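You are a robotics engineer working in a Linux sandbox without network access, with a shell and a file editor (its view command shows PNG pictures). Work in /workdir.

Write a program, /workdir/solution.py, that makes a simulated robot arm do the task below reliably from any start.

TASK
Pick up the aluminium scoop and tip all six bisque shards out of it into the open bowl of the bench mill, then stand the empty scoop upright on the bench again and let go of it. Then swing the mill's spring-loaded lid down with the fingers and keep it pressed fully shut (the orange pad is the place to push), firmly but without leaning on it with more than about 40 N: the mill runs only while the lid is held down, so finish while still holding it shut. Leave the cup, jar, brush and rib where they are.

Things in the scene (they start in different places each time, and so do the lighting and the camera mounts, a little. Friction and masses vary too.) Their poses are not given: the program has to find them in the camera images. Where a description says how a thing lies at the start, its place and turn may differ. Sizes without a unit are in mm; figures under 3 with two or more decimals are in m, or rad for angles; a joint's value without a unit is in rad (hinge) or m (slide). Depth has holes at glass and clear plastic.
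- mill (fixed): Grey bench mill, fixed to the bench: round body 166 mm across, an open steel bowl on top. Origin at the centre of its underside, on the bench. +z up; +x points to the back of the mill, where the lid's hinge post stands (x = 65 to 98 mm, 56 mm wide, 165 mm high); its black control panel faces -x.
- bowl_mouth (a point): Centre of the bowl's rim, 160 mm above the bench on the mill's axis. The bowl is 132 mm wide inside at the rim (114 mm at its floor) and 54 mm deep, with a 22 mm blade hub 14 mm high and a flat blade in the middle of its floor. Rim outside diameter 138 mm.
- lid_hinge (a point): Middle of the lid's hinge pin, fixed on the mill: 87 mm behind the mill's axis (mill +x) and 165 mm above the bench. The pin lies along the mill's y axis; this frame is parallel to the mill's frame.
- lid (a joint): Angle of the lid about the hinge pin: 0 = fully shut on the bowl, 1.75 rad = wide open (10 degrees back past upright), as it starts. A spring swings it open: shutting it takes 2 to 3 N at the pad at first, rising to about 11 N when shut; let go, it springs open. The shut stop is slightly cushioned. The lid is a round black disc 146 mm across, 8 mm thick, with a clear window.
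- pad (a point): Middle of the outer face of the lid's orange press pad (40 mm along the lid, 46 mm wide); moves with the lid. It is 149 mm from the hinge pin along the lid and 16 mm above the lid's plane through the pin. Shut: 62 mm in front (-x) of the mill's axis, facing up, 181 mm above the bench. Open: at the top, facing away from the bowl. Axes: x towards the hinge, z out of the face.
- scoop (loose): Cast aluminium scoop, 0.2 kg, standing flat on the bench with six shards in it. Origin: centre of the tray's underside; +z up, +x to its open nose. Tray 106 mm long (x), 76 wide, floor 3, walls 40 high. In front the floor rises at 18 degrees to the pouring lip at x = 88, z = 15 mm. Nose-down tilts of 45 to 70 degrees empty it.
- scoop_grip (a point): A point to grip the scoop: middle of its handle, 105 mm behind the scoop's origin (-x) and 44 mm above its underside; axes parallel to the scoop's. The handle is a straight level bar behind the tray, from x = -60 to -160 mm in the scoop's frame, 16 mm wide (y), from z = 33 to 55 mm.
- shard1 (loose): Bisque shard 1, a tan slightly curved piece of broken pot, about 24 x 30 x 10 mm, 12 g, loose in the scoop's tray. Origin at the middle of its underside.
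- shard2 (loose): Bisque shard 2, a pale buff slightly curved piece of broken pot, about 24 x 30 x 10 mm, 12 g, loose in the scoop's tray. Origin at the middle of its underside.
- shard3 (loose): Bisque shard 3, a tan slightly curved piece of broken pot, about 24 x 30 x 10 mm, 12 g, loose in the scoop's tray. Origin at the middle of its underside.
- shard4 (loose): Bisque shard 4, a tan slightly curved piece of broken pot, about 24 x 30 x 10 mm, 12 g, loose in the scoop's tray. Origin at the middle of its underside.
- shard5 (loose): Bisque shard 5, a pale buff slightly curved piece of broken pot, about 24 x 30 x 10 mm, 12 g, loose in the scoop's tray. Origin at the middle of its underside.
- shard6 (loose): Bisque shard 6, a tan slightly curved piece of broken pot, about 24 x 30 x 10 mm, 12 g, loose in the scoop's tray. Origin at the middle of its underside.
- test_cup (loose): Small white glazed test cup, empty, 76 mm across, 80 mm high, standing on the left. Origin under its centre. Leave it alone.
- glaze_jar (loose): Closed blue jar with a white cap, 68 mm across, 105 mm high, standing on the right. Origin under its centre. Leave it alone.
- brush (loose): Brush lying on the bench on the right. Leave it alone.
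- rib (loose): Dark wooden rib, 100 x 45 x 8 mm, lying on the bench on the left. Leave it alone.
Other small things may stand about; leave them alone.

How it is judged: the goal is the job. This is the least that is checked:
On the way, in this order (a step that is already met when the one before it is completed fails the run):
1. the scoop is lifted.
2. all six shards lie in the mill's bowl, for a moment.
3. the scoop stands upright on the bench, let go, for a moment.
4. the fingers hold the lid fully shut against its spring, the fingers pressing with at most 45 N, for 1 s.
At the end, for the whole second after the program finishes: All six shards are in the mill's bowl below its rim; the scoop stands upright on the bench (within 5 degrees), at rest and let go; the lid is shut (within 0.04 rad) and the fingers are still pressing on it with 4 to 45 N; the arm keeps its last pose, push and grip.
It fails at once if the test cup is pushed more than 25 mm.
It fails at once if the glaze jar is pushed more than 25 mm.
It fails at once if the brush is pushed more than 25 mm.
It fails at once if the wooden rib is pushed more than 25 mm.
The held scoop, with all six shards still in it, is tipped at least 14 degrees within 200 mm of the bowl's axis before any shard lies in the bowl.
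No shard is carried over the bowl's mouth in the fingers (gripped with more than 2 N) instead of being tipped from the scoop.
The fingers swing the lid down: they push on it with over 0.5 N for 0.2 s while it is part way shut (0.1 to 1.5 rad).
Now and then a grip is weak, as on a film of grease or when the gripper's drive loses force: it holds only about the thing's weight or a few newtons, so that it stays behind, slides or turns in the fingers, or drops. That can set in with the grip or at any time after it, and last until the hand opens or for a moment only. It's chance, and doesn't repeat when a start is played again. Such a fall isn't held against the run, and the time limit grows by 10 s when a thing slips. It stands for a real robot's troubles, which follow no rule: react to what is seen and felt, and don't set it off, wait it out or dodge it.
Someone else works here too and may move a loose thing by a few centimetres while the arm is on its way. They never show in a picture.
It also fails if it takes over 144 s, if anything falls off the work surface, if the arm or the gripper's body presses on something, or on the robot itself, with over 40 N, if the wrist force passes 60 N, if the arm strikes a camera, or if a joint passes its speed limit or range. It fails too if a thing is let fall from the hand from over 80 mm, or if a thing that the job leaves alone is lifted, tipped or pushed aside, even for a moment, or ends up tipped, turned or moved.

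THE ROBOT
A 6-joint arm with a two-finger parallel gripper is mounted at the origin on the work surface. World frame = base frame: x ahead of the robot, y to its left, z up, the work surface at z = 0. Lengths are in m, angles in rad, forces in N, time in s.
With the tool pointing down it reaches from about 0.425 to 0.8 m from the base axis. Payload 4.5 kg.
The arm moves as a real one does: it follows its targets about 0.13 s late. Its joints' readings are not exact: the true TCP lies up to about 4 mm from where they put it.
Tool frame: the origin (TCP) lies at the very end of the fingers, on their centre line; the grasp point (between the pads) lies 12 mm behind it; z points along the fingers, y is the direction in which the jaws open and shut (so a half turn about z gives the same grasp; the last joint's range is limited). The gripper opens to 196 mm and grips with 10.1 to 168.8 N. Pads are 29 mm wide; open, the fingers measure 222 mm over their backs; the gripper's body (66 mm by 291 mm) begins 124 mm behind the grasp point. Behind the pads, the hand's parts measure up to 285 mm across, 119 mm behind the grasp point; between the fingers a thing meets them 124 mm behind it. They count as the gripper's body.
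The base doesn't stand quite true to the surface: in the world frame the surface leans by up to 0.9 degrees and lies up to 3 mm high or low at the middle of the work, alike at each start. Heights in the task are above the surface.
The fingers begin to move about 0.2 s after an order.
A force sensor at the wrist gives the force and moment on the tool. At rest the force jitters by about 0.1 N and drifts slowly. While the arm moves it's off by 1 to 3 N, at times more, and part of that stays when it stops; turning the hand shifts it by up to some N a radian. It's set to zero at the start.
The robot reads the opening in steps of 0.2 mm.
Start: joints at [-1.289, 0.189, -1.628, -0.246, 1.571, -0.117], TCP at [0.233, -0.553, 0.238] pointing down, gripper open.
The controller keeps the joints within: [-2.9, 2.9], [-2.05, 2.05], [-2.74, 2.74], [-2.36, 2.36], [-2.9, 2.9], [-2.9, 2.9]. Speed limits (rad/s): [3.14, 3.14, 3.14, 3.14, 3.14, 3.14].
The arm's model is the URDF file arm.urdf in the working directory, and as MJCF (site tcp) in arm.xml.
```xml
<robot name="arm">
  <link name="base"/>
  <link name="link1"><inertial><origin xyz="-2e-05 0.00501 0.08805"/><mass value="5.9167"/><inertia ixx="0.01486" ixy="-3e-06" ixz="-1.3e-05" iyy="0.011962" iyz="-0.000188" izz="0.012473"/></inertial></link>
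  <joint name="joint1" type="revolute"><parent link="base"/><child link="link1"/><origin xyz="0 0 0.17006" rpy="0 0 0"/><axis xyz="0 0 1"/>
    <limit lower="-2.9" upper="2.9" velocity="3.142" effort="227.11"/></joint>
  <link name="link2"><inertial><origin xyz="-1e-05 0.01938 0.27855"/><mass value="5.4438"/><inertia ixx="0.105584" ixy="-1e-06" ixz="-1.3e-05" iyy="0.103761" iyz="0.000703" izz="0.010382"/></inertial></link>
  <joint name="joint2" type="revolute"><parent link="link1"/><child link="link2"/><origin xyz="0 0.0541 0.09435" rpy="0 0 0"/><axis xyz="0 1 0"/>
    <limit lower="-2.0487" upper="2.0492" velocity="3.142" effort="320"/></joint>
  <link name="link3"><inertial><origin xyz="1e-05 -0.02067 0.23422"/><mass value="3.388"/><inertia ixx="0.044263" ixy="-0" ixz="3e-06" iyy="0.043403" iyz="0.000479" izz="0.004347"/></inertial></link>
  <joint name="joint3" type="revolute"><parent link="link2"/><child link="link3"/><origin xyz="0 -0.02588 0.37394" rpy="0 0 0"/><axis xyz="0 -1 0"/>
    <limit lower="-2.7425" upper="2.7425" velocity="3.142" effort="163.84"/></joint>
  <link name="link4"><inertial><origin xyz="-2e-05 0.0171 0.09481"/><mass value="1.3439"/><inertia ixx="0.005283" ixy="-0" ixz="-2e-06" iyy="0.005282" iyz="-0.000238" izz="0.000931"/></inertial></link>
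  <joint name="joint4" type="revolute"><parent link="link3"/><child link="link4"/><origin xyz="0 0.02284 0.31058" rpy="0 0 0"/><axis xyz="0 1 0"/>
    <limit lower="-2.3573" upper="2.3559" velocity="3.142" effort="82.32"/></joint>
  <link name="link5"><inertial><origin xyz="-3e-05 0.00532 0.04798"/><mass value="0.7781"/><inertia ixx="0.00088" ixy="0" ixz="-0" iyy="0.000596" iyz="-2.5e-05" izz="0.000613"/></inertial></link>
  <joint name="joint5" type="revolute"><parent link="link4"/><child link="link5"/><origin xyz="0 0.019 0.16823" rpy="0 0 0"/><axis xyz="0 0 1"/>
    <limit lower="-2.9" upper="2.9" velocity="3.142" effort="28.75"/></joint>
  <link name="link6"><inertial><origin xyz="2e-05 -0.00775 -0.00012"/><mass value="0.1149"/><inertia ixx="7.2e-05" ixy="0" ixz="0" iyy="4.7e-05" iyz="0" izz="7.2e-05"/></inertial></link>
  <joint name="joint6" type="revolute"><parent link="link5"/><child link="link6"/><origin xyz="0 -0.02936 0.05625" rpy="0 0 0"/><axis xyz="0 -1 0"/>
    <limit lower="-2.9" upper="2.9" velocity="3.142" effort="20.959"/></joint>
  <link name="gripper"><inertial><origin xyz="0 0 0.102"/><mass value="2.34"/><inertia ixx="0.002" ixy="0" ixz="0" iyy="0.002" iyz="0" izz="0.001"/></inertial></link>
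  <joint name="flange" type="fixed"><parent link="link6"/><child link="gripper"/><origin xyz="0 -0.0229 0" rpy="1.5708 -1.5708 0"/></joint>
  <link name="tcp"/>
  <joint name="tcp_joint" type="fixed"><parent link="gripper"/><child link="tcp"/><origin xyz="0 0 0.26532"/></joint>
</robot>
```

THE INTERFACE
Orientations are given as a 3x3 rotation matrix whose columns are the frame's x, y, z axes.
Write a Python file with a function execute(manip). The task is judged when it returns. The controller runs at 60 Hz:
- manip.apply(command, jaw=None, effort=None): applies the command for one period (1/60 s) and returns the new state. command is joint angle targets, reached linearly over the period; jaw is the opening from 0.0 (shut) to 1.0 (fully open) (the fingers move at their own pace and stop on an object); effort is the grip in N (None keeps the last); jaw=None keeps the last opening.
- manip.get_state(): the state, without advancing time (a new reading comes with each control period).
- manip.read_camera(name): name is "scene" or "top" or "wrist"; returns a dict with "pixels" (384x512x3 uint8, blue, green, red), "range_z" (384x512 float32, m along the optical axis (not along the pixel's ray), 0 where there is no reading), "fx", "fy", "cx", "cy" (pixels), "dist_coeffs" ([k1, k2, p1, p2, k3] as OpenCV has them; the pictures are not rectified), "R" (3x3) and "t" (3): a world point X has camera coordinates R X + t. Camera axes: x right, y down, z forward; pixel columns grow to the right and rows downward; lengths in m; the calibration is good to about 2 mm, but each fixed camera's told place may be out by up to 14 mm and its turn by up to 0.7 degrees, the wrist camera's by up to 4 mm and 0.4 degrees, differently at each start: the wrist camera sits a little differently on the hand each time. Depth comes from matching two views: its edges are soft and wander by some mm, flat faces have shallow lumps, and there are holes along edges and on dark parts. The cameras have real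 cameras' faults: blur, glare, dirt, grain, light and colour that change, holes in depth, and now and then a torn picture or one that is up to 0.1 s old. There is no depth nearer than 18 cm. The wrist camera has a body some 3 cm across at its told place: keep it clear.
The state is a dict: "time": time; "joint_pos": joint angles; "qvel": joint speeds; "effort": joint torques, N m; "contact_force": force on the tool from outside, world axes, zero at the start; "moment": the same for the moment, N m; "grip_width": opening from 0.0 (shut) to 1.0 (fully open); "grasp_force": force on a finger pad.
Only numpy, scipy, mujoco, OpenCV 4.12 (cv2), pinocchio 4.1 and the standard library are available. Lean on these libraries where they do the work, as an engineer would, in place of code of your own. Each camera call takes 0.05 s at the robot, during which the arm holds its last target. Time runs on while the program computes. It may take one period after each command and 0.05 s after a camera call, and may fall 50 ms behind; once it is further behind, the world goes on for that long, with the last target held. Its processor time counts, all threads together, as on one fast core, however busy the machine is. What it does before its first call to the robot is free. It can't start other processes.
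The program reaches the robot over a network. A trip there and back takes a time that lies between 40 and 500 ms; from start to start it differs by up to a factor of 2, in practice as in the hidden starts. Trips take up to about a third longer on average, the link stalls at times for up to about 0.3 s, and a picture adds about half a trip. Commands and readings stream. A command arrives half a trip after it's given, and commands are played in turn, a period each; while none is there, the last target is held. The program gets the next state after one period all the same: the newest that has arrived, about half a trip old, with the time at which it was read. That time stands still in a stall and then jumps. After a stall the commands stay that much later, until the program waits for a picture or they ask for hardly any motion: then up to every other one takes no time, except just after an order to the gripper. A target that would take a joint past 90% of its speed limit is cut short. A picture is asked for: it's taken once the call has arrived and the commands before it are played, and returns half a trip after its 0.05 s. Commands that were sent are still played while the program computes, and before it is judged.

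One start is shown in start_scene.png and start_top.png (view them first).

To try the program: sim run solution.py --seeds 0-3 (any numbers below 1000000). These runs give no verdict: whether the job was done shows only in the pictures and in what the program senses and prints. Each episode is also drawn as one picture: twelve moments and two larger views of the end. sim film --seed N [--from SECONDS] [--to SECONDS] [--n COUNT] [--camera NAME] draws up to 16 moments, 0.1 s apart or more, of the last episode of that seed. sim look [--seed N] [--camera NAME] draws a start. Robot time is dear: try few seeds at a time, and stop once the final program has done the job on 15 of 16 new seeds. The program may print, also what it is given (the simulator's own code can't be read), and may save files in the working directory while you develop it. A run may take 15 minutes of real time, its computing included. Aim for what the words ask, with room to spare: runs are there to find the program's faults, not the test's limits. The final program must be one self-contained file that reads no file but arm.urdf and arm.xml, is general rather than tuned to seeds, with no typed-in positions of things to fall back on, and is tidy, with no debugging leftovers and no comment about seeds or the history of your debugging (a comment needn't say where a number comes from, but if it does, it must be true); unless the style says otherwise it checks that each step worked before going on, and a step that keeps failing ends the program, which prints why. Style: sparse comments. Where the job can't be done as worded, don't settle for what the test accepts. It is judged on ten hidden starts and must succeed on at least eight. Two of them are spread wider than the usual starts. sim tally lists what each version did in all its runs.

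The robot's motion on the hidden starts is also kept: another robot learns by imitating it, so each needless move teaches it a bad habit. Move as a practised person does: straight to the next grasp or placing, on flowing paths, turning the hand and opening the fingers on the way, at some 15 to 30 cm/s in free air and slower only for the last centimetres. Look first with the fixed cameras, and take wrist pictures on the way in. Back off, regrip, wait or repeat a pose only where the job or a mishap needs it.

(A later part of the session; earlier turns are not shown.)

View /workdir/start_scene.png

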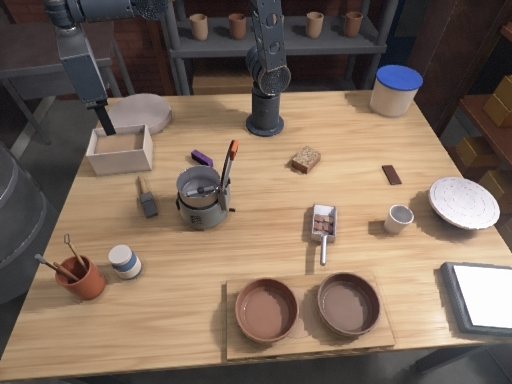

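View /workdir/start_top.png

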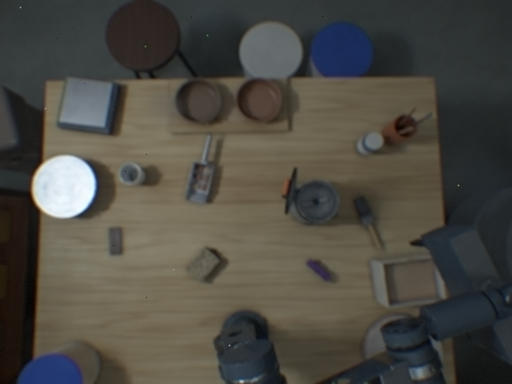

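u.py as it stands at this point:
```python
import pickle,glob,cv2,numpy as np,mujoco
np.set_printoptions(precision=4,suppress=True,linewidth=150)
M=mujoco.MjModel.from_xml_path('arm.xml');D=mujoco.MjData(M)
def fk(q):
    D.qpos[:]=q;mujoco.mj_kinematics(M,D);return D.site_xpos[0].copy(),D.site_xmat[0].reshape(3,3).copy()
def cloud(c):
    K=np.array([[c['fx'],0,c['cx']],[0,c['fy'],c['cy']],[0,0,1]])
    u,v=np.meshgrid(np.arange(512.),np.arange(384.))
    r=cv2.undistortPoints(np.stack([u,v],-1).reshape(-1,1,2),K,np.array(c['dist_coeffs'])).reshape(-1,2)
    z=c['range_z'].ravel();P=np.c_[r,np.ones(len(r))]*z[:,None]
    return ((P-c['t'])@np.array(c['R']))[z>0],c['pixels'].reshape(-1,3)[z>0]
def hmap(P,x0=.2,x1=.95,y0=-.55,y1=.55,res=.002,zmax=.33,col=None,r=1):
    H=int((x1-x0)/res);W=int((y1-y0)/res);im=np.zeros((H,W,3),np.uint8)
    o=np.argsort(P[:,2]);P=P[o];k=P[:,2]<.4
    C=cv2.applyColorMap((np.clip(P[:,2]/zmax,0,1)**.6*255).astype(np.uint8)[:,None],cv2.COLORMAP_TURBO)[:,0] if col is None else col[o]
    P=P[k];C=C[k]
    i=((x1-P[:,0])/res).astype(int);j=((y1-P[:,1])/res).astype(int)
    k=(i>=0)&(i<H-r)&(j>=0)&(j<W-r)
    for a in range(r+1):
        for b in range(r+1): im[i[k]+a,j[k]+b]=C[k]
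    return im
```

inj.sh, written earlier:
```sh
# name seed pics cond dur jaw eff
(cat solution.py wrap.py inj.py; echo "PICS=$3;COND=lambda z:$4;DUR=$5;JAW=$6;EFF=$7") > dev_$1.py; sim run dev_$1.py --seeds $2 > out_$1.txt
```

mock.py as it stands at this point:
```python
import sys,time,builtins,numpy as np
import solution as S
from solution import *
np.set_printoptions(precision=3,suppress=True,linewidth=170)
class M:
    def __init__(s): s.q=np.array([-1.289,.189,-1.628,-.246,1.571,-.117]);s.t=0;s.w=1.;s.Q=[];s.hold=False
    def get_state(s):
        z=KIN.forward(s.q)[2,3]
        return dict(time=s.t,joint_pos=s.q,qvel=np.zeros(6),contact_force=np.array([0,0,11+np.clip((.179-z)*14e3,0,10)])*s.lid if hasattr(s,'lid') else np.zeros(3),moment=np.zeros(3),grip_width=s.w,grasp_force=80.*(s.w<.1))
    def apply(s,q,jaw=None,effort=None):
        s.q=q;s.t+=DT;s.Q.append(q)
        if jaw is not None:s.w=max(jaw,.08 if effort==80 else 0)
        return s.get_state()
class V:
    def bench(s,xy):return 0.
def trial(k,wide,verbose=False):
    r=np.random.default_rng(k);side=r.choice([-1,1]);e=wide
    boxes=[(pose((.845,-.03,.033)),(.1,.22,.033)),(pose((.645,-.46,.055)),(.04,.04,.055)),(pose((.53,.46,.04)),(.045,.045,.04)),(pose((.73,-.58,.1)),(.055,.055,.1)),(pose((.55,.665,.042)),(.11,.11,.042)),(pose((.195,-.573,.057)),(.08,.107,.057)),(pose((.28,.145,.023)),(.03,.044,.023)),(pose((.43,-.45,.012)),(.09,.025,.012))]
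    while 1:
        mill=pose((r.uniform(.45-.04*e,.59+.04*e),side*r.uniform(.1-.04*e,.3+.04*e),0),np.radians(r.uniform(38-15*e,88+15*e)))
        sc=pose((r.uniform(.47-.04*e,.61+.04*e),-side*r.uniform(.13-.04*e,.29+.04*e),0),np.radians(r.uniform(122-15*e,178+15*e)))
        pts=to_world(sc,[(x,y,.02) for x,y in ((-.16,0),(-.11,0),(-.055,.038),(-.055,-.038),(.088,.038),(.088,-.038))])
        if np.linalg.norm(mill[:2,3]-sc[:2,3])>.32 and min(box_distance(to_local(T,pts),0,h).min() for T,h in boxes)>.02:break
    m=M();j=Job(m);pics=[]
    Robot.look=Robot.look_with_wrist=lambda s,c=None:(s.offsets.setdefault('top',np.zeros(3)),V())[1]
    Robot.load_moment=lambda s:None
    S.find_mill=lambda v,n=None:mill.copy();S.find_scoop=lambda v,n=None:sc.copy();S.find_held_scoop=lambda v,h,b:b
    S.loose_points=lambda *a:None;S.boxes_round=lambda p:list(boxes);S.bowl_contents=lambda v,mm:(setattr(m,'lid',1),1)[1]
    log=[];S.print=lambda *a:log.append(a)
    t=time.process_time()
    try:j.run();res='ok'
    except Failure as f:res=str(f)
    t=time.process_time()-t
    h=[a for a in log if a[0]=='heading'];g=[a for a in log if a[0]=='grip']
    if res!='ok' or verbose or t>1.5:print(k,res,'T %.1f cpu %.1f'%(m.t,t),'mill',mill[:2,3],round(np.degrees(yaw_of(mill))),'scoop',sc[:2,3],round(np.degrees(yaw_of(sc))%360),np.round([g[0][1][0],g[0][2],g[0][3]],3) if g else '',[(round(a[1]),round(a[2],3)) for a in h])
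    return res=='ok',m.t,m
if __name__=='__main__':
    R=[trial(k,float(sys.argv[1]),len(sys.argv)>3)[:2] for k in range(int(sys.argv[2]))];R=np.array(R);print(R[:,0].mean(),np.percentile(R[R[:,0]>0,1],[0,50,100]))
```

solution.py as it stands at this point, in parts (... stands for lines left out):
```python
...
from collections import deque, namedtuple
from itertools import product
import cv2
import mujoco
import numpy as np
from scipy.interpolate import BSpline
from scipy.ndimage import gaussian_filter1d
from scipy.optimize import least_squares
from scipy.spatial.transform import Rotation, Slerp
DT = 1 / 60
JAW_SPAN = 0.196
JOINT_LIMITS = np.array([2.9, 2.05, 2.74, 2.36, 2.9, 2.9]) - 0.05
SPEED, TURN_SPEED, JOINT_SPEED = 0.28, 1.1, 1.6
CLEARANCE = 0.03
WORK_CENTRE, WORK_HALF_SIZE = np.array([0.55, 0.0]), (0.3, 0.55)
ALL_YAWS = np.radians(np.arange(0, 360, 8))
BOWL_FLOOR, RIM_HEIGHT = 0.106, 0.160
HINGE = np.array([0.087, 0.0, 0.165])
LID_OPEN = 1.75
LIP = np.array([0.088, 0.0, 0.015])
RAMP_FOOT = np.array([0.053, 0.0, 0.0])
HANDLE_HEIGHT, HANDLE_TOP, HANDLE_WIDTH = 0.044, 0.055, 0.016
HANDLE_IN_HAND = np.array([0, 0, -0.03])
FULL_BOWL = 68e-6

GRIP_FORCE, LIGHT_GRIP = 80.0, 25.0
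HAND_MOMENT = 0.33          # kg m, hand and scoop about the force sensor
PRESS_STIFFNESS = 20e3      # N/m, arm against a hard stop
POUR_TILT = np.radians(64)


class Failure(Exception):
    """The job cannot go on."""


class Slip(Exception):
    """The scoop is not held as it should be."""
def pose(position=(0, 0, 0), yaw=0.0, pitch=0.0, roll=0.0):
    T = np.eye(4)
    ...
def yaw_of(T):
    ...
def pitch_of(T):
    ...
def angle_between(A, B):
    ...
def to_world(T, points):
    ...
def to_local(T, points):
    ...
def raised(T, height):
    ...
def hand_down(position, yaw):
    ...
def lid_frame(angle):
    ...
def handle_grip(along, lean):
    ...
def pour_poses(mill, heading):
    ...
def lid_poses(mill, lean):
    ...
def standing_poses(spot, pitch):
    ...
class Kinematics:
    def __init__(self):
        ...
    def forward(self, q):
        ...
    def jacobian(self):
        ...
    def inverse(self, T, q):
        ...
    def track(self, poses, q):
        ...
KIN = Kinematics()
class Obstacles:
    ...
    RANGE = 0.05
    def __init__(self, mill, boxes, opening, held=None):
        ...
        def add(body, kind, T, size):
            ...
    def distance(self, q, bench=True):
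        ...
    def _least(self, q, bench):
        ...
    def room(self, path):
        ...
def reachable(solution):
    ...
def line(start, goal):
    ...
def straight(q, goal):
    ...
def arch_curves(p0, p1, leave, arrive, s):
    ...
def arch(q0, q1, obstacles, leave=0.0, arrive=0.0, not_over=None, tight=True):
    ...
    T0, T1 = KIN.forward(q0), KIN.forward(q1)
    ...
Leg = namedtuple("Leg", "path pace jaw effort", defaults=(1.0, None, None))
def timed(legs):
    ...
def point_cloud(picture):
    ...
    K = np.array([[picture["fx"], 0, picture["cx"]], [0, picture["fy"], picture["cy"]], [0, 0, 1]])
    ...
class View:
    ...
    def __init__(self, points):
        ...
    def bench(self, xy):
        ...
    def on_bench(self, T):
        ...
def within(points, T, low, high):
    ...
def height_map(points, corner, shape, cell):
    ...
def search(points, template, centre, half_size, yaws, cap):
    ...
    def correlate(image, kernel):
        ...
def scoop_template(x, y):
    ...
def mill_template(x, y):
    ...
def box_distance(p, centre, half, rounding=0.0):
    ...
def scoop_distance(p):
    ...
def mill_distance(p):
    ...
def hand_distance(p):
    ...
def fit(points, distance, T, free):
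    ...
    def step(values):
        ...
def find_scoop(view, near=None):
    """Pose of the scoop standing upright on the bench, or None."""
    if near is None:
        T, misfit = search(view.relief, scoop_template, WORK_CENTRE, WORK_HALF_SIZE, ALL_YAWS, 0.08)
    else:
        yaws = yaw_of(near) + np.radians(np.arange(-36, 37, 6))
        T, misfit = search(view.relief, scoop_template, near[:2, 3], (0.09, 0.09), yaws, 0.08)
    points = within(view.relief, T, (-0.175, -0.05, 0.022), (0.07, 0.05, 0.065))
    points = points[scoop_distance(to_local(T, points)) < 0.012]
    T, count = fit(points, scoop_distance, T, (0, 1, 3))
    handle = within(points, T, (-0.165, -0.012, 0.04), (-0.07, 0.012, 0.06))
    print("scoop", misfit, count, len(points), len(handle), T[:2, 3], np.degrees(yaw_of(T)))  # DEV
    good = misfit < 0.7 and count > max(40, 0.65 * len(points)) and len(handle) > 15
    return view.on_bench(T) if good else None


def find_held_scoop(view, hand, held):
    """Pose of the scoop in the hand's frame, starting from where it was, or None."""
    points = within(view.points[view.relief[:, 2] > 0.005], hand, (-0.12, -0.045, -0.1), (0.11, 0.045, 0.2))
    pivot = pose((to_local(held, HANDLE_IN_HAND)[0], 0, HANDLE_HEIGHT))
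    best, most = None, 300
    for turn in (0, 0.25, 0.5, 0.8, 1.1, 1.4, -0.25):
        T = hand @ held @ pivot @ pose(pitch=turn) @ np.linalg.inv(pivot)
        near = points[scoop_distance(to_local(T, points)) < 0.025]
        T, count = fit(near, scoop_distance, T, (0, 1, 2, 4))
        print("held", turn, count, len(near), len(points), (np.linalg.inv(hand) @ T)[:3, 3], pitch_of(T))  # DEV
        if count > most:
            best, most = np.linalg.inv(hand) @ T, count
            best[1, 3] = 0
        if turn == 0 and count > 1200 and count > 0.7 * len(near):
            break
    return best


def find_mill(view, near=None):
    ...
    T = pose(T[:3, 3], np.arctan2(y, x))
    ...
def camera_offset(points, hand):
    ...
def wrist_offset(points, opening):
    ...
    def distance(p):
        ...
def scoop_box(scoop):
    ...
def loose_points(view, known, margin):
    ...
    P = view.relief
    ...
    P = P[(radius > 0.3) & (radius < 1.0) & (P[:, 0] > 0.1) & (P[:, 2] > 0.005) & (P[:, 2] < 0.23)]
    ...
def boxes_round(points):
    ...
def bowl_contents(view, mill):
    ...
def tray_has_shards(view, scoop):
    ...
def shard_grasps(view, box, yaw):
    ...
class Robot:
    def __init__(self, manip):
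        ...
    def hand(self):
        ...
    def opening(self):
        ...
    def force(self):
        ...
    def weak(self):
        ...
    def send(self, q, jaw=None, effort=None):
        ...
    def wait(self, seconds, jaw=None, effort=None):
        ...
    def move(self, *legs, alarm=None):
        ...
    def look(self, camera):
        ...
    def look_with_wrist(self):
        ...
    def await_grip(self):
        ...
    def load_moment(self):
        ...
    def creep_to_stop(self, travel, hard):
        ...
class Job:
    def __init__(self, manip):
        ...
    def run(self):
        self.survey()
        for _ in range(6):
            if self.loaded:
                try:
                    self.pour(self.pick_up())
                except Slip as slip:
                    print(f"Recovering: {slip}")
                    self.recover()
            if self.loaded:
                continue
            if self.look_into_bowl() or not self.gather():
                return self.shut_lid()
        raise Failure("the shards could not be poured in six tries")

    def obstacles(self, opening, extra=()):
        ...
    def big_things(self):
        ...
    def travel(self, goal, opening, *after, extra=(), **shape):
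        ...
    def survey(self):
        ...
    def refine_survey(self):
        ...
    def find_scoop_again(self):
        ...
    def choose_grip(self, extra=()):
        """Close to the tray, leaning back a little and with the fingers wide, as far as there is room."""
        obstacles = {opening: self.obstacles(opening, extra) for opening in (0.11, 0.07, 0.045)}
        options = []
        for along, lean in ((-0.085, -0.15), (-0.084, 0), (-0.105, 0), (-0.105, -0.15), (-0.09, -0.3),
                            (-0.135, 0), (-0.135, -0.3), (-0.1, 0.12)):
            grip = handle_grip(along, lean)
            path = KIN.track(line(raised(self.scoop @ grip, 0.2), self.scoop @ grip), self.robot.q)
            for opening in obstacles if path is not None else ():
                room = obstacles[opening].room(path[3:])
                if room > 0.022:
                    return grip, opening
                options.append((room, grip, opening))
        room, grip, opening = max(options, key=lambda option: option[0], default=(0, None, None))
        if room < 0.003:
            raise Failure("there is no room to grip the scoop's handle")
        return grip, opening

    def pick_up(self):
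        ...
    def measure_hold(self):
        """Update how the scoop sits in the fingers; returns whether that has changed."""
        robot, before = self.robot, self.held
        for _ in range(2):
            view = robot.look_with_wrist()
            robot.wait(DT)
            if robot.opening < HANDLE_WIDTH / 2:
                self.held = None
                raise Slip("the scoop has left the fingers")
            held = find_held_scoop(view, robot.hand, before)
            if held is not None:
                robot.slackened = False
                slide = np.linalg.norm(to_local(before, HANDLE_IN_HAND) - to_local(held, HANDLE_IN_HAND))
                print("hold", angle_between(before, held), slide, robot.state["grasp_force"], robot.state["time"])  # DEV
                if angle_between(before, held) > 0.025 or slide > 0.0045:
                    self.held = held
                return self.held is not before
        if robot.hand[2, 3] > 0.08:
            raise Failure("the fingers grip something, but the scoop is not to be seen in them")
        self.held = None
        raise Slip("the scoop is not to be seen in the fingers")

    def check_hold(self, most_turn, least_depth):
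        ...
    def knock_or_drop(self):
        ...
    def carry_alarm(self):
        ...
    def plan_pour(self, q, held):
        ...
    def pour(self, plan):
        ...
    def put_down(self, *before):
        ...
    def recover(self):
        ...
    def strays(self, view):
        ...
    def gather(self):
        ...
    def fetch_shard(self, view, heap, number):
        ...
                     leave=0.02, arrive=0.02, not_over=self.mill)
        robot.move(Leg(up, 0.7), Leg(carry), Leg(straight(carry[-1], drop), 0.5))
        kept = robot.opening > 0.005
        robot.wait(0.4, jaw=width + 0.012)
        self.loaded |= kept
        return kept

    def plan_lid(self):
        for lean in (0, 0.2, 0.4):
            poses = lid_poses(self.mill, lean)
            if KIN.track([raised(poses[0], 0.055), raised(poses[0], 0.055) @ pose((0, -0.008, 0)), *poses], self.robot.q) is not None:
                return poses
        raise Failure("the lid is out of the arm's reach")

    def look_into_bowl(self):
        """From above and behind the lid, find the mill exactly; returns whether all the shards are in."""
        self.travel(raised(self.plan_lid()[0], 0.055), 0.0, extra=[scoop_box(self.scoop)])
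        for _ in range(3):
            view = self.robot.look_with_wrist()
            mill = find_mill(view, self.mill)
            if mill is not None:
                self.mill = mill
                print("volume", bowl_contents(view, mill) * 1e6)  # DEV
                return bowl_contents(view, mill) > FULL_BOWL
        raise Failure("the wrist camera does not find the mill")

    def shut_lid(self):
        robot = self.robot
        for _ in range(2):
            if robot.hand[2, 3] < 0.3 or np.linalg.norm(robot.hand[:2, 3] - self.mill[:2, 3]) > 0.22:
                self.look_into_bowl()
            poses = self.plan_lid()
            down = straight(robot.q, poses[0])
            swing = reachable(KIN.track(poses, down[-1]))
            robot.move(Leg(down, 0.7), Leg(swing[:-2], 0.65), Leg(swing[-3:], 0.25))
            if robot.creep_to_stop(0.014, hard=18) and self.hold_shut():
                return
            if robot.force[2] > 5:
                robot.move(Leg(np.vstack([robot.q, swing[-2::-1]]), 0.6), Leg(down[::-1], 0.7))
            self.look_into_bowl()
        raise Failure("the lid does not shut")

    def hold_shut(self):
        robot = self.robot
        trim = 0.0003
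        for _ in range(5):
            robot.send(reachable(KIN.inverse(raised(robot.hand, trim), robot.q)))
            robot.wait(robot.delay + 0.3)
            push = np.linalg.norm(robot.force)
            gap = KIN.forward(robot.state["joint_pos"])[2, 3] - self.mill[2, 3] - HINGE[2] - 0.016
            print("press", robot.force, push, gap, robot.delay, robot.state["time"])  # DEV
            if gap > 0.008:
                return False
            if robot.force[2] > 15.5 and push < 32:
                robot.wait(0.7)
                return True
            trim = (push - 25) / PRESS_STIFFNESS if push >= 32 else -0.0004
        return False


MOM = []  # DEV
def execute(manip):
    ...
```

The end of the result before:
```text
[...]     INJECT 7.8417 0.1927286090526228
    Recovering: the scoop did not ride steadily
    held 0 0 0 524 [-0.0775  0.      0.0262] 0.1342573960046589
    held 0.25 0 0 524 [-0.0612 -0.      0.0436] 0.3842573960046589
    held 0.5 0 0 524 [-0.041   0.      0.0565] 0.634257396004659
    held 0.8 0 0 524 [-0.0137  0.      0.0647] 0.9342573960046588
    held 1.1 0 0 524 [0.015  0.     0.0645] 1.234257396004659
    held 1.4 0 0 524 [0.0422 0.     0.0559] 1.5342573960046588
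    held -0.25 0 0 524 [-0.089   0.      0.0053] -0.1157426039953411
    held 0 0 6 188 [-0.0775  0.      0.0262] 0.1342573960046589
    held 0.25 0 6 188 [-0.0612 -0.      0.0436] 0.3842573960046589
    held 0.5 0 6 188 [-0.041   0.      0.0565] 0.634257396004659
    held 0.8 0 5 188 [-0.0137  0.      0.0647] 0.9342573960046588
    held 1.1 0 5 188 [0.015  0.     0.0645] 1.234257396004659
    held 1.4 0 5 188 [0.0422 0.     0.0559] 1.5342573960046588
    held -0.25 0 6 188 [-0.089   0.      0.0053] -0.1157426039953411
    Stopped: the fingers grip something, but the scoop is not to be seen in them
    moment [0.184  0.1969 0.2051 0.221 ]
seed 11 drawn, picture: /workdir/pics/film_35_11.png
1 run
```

```bash
cd /workdir; python3 - <<'E'
s=open('solution.py').read()
s=s.replace('''        if robot.hand[2, 3] > 0.08:
            raise Failure("the fingers grip''','''        if robot.hand[2, 3] > 0.08 and robot.state["grasp_force"] > 2:
            raise Failure("the fingers grip''')
open('solution.py','w').write(s)
E
(cat solution.py wrap.py inj.py; echo "PICS=2;COND=lambda z:z>.21;DUR=1.0;JAW=None;EFF=10.1
_cg=Job.choose_grip
def _c(s,extra=()):
    g,o=_cg(s,extra)
    return (g if s.grip is not None else handle_grip(-.14,0)@pose((0,0,-.02))),o
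Job.choose_grip=_c
_ch=Job.check_hold
Job.check_hold=lambda s,a,b:_ch(s,a,.015)") > dev_g.py; sim run dev_g.py --seeds 0 > out_g.txt & bash inj.sh e 9 3 "z<.2" 0.6 0.018 10.1; wait; cat out_e.txt out_g.txt
```

```text
seed 9: ran (42.67 s, 0.68 s of it while the program computed)
  peaks (forces smoothed over 0.04 s; joint_speed as a share of its limit): {'wrist_N': 19.98, 'joint_speed': 0.35}
  printed:
    d/run_1799224542125784109.pkl
    offset 2871 2924 [-0.0077 -0.0069 -0.0019]
    mill 0.12438749798762505 370 415 [ 0.5907 -0.2872] 74.73511255575856
    scoop 0.28996768089620073 207 251 68 [0.5711 0.2195] 170.71627372903296
    offset 1842 1905 [-0.006   0.008  -0.0028]
    wrist offset 1277 1287 [ 0.0003 -0.0015 -0.    ]
    scoop 0.40496937296360214 2695 2822 1611 [0.5606 0.2219] 170.16520554793448
    grip [-0.0805  0.      0.0143] 0.14943813247359922 0.11 mill [ 0.5811 -0.2836  0.0016]
    heading 59.73511255575857 3.62609306559222
    width 0.014989760814249364 8.5917
    held 0 2311 2392 2562 [-0.0755 -0.0001  0.0266] 0.00037209090424808114
    hold 0.0003720899107410747 0.0019927230584024652 79.96764355761115 10.1167
    held 0 2240 2302 2346 [-0.076  -0.      0.0242] 0.15127220369140906
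    hold 0.0012722036559979887 0.0025237033575044817 79.96862455678638 14.8833
    INJECT 20.3833 0.1995686735197707
    Recovering: the scoop slipped or was knocked on the way down
    Recovering: the scoop has left the fingers
    offset 1837 1894 [-0.0024 -0.0029  0.0031]
    scoop 0.4855508338682968 107 163 4 [ 0.2838 -0.1906] 47.18817430966219
    offset 2843 2896 [ 0.0061 -0.0096 -0.0004]
    scoop 0.23644785596304196 188 228 85 [0.528  0.1157] 136.72464252184625
    mill 0.17650232742403016 4100 4383 [ 0.5871 -0.2843] 76.04814023866969
    volume 69.184875
    press [ 7.9139  1.8309 14.7474] 16.83646689097451 0.00023086927320699335 0.6333333333333333 39.2333
    press [ 6.1581  3.4431 18.4251] 19.72967151016562 0.0001938334430630212 0.6333333333333333 40.1667
    Done: the shards are in the bowl, the scoop stands and the lid is held shut.
    moment [0.0849 0.0957 0.1618 0.2025]
seed 9 drawn, picture: /workdir/pics/film_36_9.png
1 run
seed 0: ran (40.91 s, 0.31 s of it while the program computed)
  peaks (forces smoothed over 0.04 s; joint_speed as a share of its limit): {'wrist_N': 28.3, 'joint_speed': 0.38}
  printed:
    d/run_1799224542125779973.pkl
    offset 2908 2954 [-0.0021 -0.0015 -0.0042]
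    mill 0.168487487320908 530 601 [0.4645 0.2897] 40.162636399583334
    scoop 0.3003137075481971 173 219 75 [ 0.5648 -0.2179] 165.6412968532752
    offset 2001 2065 [ 0.002   0.0129 -0.0045]
    wrist offset 1309 1314 [ 0.0026 -0.0007 -0.    ]
    scoop 0.32350300115553643 1127 1165 1069 [ 0.5577 -0.2132] 165.76777040621113
    grip [-0.14  -0.     0.034] 1.4997597826618576e-32 0.11 mill [0.4592 0.296  0.0028]
    heading 130.16263639958333 2.1436914888137246
    width 0.0156510737913486 7.3917
    held 0 0 4 23 [-0.14  -0.     0.034] 1.0953869990934722e-09
    held 0.25 0 4 23 [-0.1248 -0.      0.0673] 0.25000000109538706
    held 0.5 0 10 23 [-0.1018 -0.      0.0957] 0.500000001095387
    held 0.8 0 14 23 [-0.066  -0.      0.1211] 0.8000000010953869
    held 1.1 0 14 23 [-0.0243 -0.      0.1347] 1.1000000010953872
    held 1.4 0 9 23 [ 0.0196 -0.      0.1354] 1.4000000010953868
    held -0.25 0 4 23 [-0.1465  0.     -0.002 ] -0.249999998904613
    held 0 0 0 5 [-0.14  -0.     0.034] 1.0953869990934722e-09
    held 0.25 0 0 5 [-0.1248 -0.      0.0673] 0.25000000109538706
    held 0.5 0 3 5 [-0.1018 -0.      0.0957] 0.500000001095387
    held 0.8 0 3 5 [-0.066  -0.      0.1211] 0.8000000010953869
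    held 1.1 0 3 5 [-0.0243 -0.      0.1347] 1.1000000010953872
    held 1.4 0 1 5 [ 0.0196 -0.      0.1354] 1.4000000010953868
    held -0.25 0 0 5 [-0.1465  0.     -0.002 ] -0.249999998904613
    Recovering: the scoop is not to be seen in the fingers
    scoop 0.3695196503782696 2893 3044 1649 [ 0.557  -0.2125] 165.78258393787567
    grip [-0.0805  0.      0.0143] 0.14943813247359922 0.11 mill [0.4592 0.296  0.0029]
    heading 130.16263639958333 2.1974252897110835
    width 0.014989760814249364 14.6
    held 0 2331 2400 2602 [-0.0752 -0.0004  0.0274] -0.004950627341697958
    hold 0.004950628461001461 0.0030192169209542316 81.50067460788705 16.1333
    held 0 2257 2297 2350 [-0.075   0.0001  0.0264] 0.14158303500025388
    hold 0.008416966540704814 0.0031016206604452885 81.48157478095527 19.2583
    scoop 0.38178583700065505 2346 2367 2271 [ 0.559  -0.2131] 165.73873800146077
    mill 0.15073483565645618 3909 4156 [0.4554 0.2899] 40.63919540536342
    volume 69.9026
    press [-4.1192 -0.8131 28.3758] 28.68471241901162 0.00021036317618404465 0.6333333333333333 38.4167
    Done: the shards are in the bowl, the scoop stands and the lid is held shut.
    moment [0.0846 0.0944 0.2043 0.2456]
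seed 0 drawn, picture: /workdir/pics/film_37_0.png
1 run
```

```bash
cd /workdir; cat > t14.py <<'E'
from u import *
import solution as S
S.print=lambda *a:0
def vol(c,h):
    p,v=S.point_cloud(c);L=S.to_local(h,p);f=v&(np.abs(L[...,0])<.02)&(L[...,2]<.004);v&=cv2.dilate(f.astype(np.uint8),np.ones((7,7),np.uint8))==0
    V=S.View(p[v]);m=S.find_mill(V,S.pose((*(h[:2,3]-.16*h[:2,1]*np.sign(h[:2,1]@[.5,.8])),0)))
    if m is None:return
    l=S.to_local(m,V.points);out=[S.bowl_contents(V,m)*1e6]
    for R in (.054,.056,.058):
        k=l[(np.hypot(l[:,0],l[:,1])<R)&(l[:,2]<.17)&(l[:,2]>.095)]
        fl=np.median(k[k[:,2]<np.percentile(k[:,2],10)+.003,2]);z=k[:,2]-fl
        H=S.height_map(k,np.array([-.06,-.06]),(61,61),.002);H=H[H>0]-fl
        out+=[(H*(H>.003)).sum()/len(H)*np.pi*R*R*1e6,(H*(H>.003)).sum()*4]
    print(np.round(out,1),round(fl,4))
for f in sorted(glob.glob('d/ex1*')):
    o=pickle.load(open(f,'rb'));vol(o['lid'],S.KIN.forward(o['lidq']))
for f in sorted(glob.glob('d/run*')):
    L,P=pickle.load(open(f,'rb'));n,i,c=P[-1];h=S.KIN.forward(L[i-1][0])
    if h[2,3]>.33 and n=='wrist':vol(c,h)
E
python3 t14.py
```

```text
[28.8 14.  13.8 14.8 14.4 15.5 15. ] 0.1061
[26.7 13.3 13.2 14.1 13.8 15.3 14.9] 0.106
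[28.3 11.6 11.2 11.9 11.5 12.8 12.2] 0.1063
[25.3 13.9 13.9 13.9 13.9 14.4 14.4] 0.1059
[72.5 53.2 51.7 55.7 53.8 59.3 57.3] 0.106
[77.  55.4 53.7 58.4 56.3 61.6 59.2] 0.1063
[73.7 48.1 46.7 52.1 50.5 56.3 54.3] 0.1063
[73.9 58.1 55.9 61.  58.3 63.3 60.4] 0.1059
[76.7 54.7 52.9 57.4 54.7 59.9 57. ] 0.1061
[74.2 55.7 54.6 57.7 56.5 60.  58.2] 0.1061
[72.  57.1 55.4 58.6 56.8 60.4 58.2] 0.1058
[71.5 48.7 48.  52.7 51.5 56.9 55.3] 0.1061
[80.9 62.2 58.7 63.6 59.8 65.1 61.3] 0.1064
[72.2 54.5 54.9 57.1 57.3 60.3 60.2] 0.106
[71.7 48.2 47.4 52.2 50.9 56.2 55. ] 0.1063
[76.1 56.7 55.3 60.5 59.  64.2 62.4] 0.106
[74.  51.2 50.1 55.1 53.8 59.2 56.9] 0.1062
[73.4 57.  56.2 60.3 59.  62.8 61. ] 0.1057
[73.4 59.4 56.3 60.9 57.8 62.4 58.9] 0.1059
[70.  51.4 49.7 54.3 52.5 57.6 55.4] 0.106
[69.4 45.  44.2 47.6 46.7 50.5 49.3] 0.1066
```

```bash
cd /workdir; python3 - <<'E'
s=open('solution.py').read()
def rep(a,b):
    global s
    assert s.count(a)==1,(s.count(a),a)
    s=s.replace(a,b)
def between(a,b,new):
    global s
    i=s.index(a);j=s.index(b,i);s=s[:i]+new+s[j:]
rep("(-0.135, 0), (-0.135, -0.3), (-0.1, 0.12)","(-0.118, 0), (-0.118, -0.3), (-0.1, 0.12)")
rep("count > 1200 and count > 0.7 * len(near)","count > 600 and count > 0.8 * len(near)")
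rep("count > max(40, 0.65 * len(points)) and len(handle) > 15","count > max(40, 0.7 * len(points)) and len(handle) > 25")
rep("robot.force[2] > 15.5 and push < 32","robot.force[2] > 17 and push < 33");rep("push >= 32","push >= 33")
rep("FULL_BOWL = 68e-6","FULL_BOWL, SHARD_VOLUME = 74e-6, 8e-6   # as seen from above, good to about half a shard")
rep('''            if self.look_into_bowl() or not self.gather():
                return self.shut_lid()
''','''            if self.bowl_is_full() or not self.gather():
                return self.shut_lid()
''')
between("    def plan_lid","    def hold_shut",'''    def plan_lid(self):
        """The swing with an upright hand, or one leaning over the lid where that is out of reach."""
        for lean in (0, 0.2, 0.4):
            poses = lid_poses(self.mill, lean)
            if KIN.track([raised(poses[0], LID_LOOK_HEIGHT + 0.01), *poses], self.robot.q) is not None:
                return poses
        raise Failure("the lid is out of the arm's reach")

    def look_at_mill(self):
        """Go above and behind the lid and find the mill exactly; returns the view."""
        self.travel(raised(self.plan_lid()[0], LID_LOOK_HEIGHT), 0.0, extra=[scoop_box(self.scoop)])
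        for _ in range(3):
            view = self.robot.look_with_wrist()
            mill = find_mill(view, self.mill)
            if mill is not None:
                self.mill = mill
                return view
        raise Failure("the wrist camera does not find the mill")

    def bowl_is_full(self):
        """Judged by the heap's volume and, where that leaves doubt, by a look for shards on the bench."""
        view = self.look_at_mill()
        missing = (FULL_BOWL - bowl_contents(view, self.mill)) / SHARD_VOLUME
        print("missing", missing, self.strays(view), self.mill[:3, 3])  # DEV
        if missing > 1.7 or (missing > 0 and self.strays(view)):
            return False
        return missing < 0.7 or not self.strays(self.robot.look("top"))

    def shut_lid(self):
        robot = self.robot
        for _ in range(2):
            if np.linalg.norm(robot.hand[:3, 3] - self.plan_lid()[0][:3, 3]) > 2 * LID_LOOK_HEIGHT:
                self.look_at_mill()
            poses = self.plan_lid()
            down = straight(robot.q, poses[0])
            swing = reachable(KIN.track(poses, down[-1]))
            robot.move(Leg(down, 0.7), Leg(swing[:-2], 0.65), Leg(swing[-3:], 0.25))
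            if robot.creep_to_stop(0.014, hard=18) and self.hold_shut():
                return
            print("Recovering: the lid did not come to its stop")
            if robot.force[2] > 5:
                robot.move(Leg(np.vstack([robot.q, swing[-2::-1]]), 0.6), Leg(down[::-1], 0.7))
            self.look_at_mill()
        raise Failure("the lid does not shut")

''')
rep("POUR_TILT = np.radians(64)\n","POUR_TILT = np.radians(64)\nLID_LOOK_HEIGHT = 0.055\n")
open('solution.py','w').write(s)
s=open('mock.py').read()
s=s.replace("S.boxes_round=lambda p:list(boxes)","S.boxes_round=lambda p:list(boxes);Job.strays=lambda s,v:[]").replace("if jaw is not None:s.w=max(jaw,.08 if effort==80 else 0)","if jaw is not None:s.w=max(jaw,.08 if effort==80 else 0)")
open('mock.py','w').write(s)
E
python3 mock.py 0 60 | tail -5 & python3 mock.py 1 60 | tail -5; wait
(cat solution.py wrap.py inj.py; echo "PICS=2;COND=lambda z:z>.2;DUR=1.2;JAW=None;EFF=10.1
_cg=Job.choose_grip
def _c(s,extra=()):
    g,o=_cg(s,extra)
    return (g if s.grip is not None else handle_grip(-.118,0)@pose((0,0,-.024))),o
Job.choose_grip=_c
_ch=Job.check_hold
Job.check_hold=lambda s,a,b:_ch(s,a,.010)") > dev_g.py; sim run dev_g.py --seeds 10
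```

```text
1.0 [22.867 24.75  29.017]
1 ok T 28.2 cpu 2.1 mill [ 0.583 -0.129] 85 scoop [0.514 0.198] 168 [-0.081  0.149  0.11 ] [(190, np.float64(3.748))]
38 ok T 28.5 cpu 1.8 mill [ 0.52  -0.188] 62 scoop [0.489 0.142] 163 [-0.081  0.149  0.11 ] [(167, np.float64(3.608))]
1.0 [22.967 24.217 28.633]
seed 10: ran (95.73 s, 0.94 s of it while the program computed)
  peaks (forces smoothed over 0.04 s; joint_speed as a share of its limit): {'wrist_N': 26.57, 'joint_speed': 0.43}
  printed:
    d/run_1799224711392329695.pkl
    offset 2788 2889 [ 0.0041 -0.      0.0027]
    mill 0.15416343974273528 474 545 [0.5551 0.1883] 47.6319608658423
    scoop 0.2643779970041794 163 197 82 [ 0.5028 -0.1578] 171.0497775277865
    offset 1738 1851 [ 0.0002  0.0092 -0.0053]
    wrist offset 1222 1231 [ 0.0026  0.0028 -0.    ]
    scoop 0.36951697337484746 1916 2036 1214 [ 0.5037 -0.1568] 171.44147077247905
    grip [-0.118 -0.     0.038] 1.4997597826618576e-32 0.11 mill [ 0.5558  0.191  -0.0005]
    heading 122.63196086584232 1.841393242956944
    width 0.0156510737913486 6.8833
    held 0 577 602 922 [-0.1201 -0.0005  0.0385] -0.010402501492815214
    held 0.25 577 604 922 [-0.119  -0.0005  0.0421] 0.013764702525386334
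    held 0.5 522 601 922 [-0.0313  0.0008  0.0103] -0.13984488143678273
    held 0.8 373 597 922 [-0.0254  0.0061  0.1065] 0.8283577421716796
    held 1.1 426 620 922 [ 0.062  -0.0033  0.1165] 1.5026889627312359
    held 1.4 373 522 922 [ 0.0659 -0.0029  0.1123] 1.5578180343382864
    held -0.25 577 604 922 [-0.1201 -0.0006  0.0385] -0.010591292585509034
    hold 0.010402502352333752 0.0022472275117540984 79.9940836429596 8.2917
    INJECT 9.375 0.20071274384179116
    Recovering: the scoop did not ride steadily
    held 0 86 87 2865 [-0.0607  0.0027 -0.0947] -1.0130443736312866
    held 0.25 94 94 2865 [-0.0282  0.0001  0.1156] 1.1449786852553505
    held 0.5 94 94 2865 [-0.0282  0.0001  0.1156] 1.1449412129249374
    held 0.8 914 961 2865 [-0.0203 -0.0025  0.1096] 1.0663374490668267
    held 1.1 2603 2814 2865 [ 0.0222 -0.0007  0.127 ] 1.4062751768019242
    held 1.4 2641 2860 2865 [ 0.0244 -0.001   0.1229] 1.4363290791336525
    held -0.25 0 7 2865 [-0.1252  0.      0.0074] -0.11479792133934091
    hold 1.3011270004729936 0.023219633069159553 10.099899619817734 10.8083
    Recovering: the scoop has shifted in the fingers
    held 0 2576 2794 2794 [0.0218 0.0004 0.1236] 1.4320475605515741
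    hold 0.004281518582198978 0.0019527628615803358 10.1000314950943 11.75
    scoop 0.624475033727365 492 502 464 [ 0.5    -0.1504] 169.52264144632323
    offset 2818 2888 [-0.0094 -0.0174  0.0072]
    scoop 0.32897114688029827 153 191 81 [ 0.4911 -0.1638] 170.00910447707744
    scoop 0.3737494631711352 2870 2955 1439 [ 0.4992 -0.1549] 171.40268558563616
    strays False [array([ 0.555, -0.043]), array([ 0.603, -0.076]), array([ 0.612, -0.04 ]), array([ 0.645, -0.109]), array([ 0.645, -0.07 ]), array([ 0.66 , -0.043])]
    shard 0.03615177608142494 0.05217230624156865 0.002134372728429209
    strays 32.8667 [array([ 0.609, -0.064]), array([ 0.618, -0.028]), array([ 0.6603, -0.0456]), array([ 0.648, -0.1  ])]
    shard 0.02623208142493639 0.043229726572531366 0.002134372728429209
    strays 39.4417 [array([ 0.618, -0.028]), array([ 0.648, -0.1  ]), array([ 0.66 , -0.046])]
    shard 0.031743022900763355 0.04836412603297836 0.002134372728429209
    strays 46.8333 [array([ 0.618, -0.028]), array([ 0.6603, -0.0456])]
    shard 0.02336639185750636 0.04060109366117025 0.002134372728429209
    strays 53.2833 [array([ 0.6612, -0.0466])]
    shard 0.03593133842239186 0.047504636264960175 0.002134372728429209
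    strays 60.4833 [array([ 0.66 , -0.046])]
    shard 0.02535033078880407 0.042000907029285654 0.002134372728429209
    strays 67.925 []
    scoop 0.4161807197496752 2785 2919 1649 [ 0.4965 -0.1546] 171.28637407715954
    grip [-0.0805  0.      0.0143] 0.14943813247359922 0.11 mill [ 0.5558  0.191  -0.0004]
    heading 107.6319608658423 1.904636329689669
    width 0.014989760814249364 72.5083
    held 0 2330 2427 2601 [-0.0756 -0.0007  0.0265] -0.010058456764770646
    hold 0.010058457681666405 0.002690609577695262 81.16220445925137 73.9417
    held 0 2285 2333 2363 [-0.0749 -0.0002  0.0254] 0.1435119533834531
    hold 0.006488046924819982 0.002980289324944793 81.14536001834495 76.675
    scoop 0.40480538387404397 2358 2387 2288 [ 0.4986 -0.1553] 171.56571620349433
    mill 0.16449527970868794 3838 4176 [0.5526 0.1904] 46.702841967300664
    missing -0.10640088 [] [0.5526 0.1904 0.0004]
    press [-1.6157  0.9166 26.5603] 26.62513374612274 0.0016355601896462096 0.55 93.325
    Done: the shards are in the bowl, the scoop stands and the lid is held shut.
    moment [0.0876 0.1058 0.2154 0.328 ]
seed 10 drawn, picture: /workdir/pics/film_38_10.png
1 run
```

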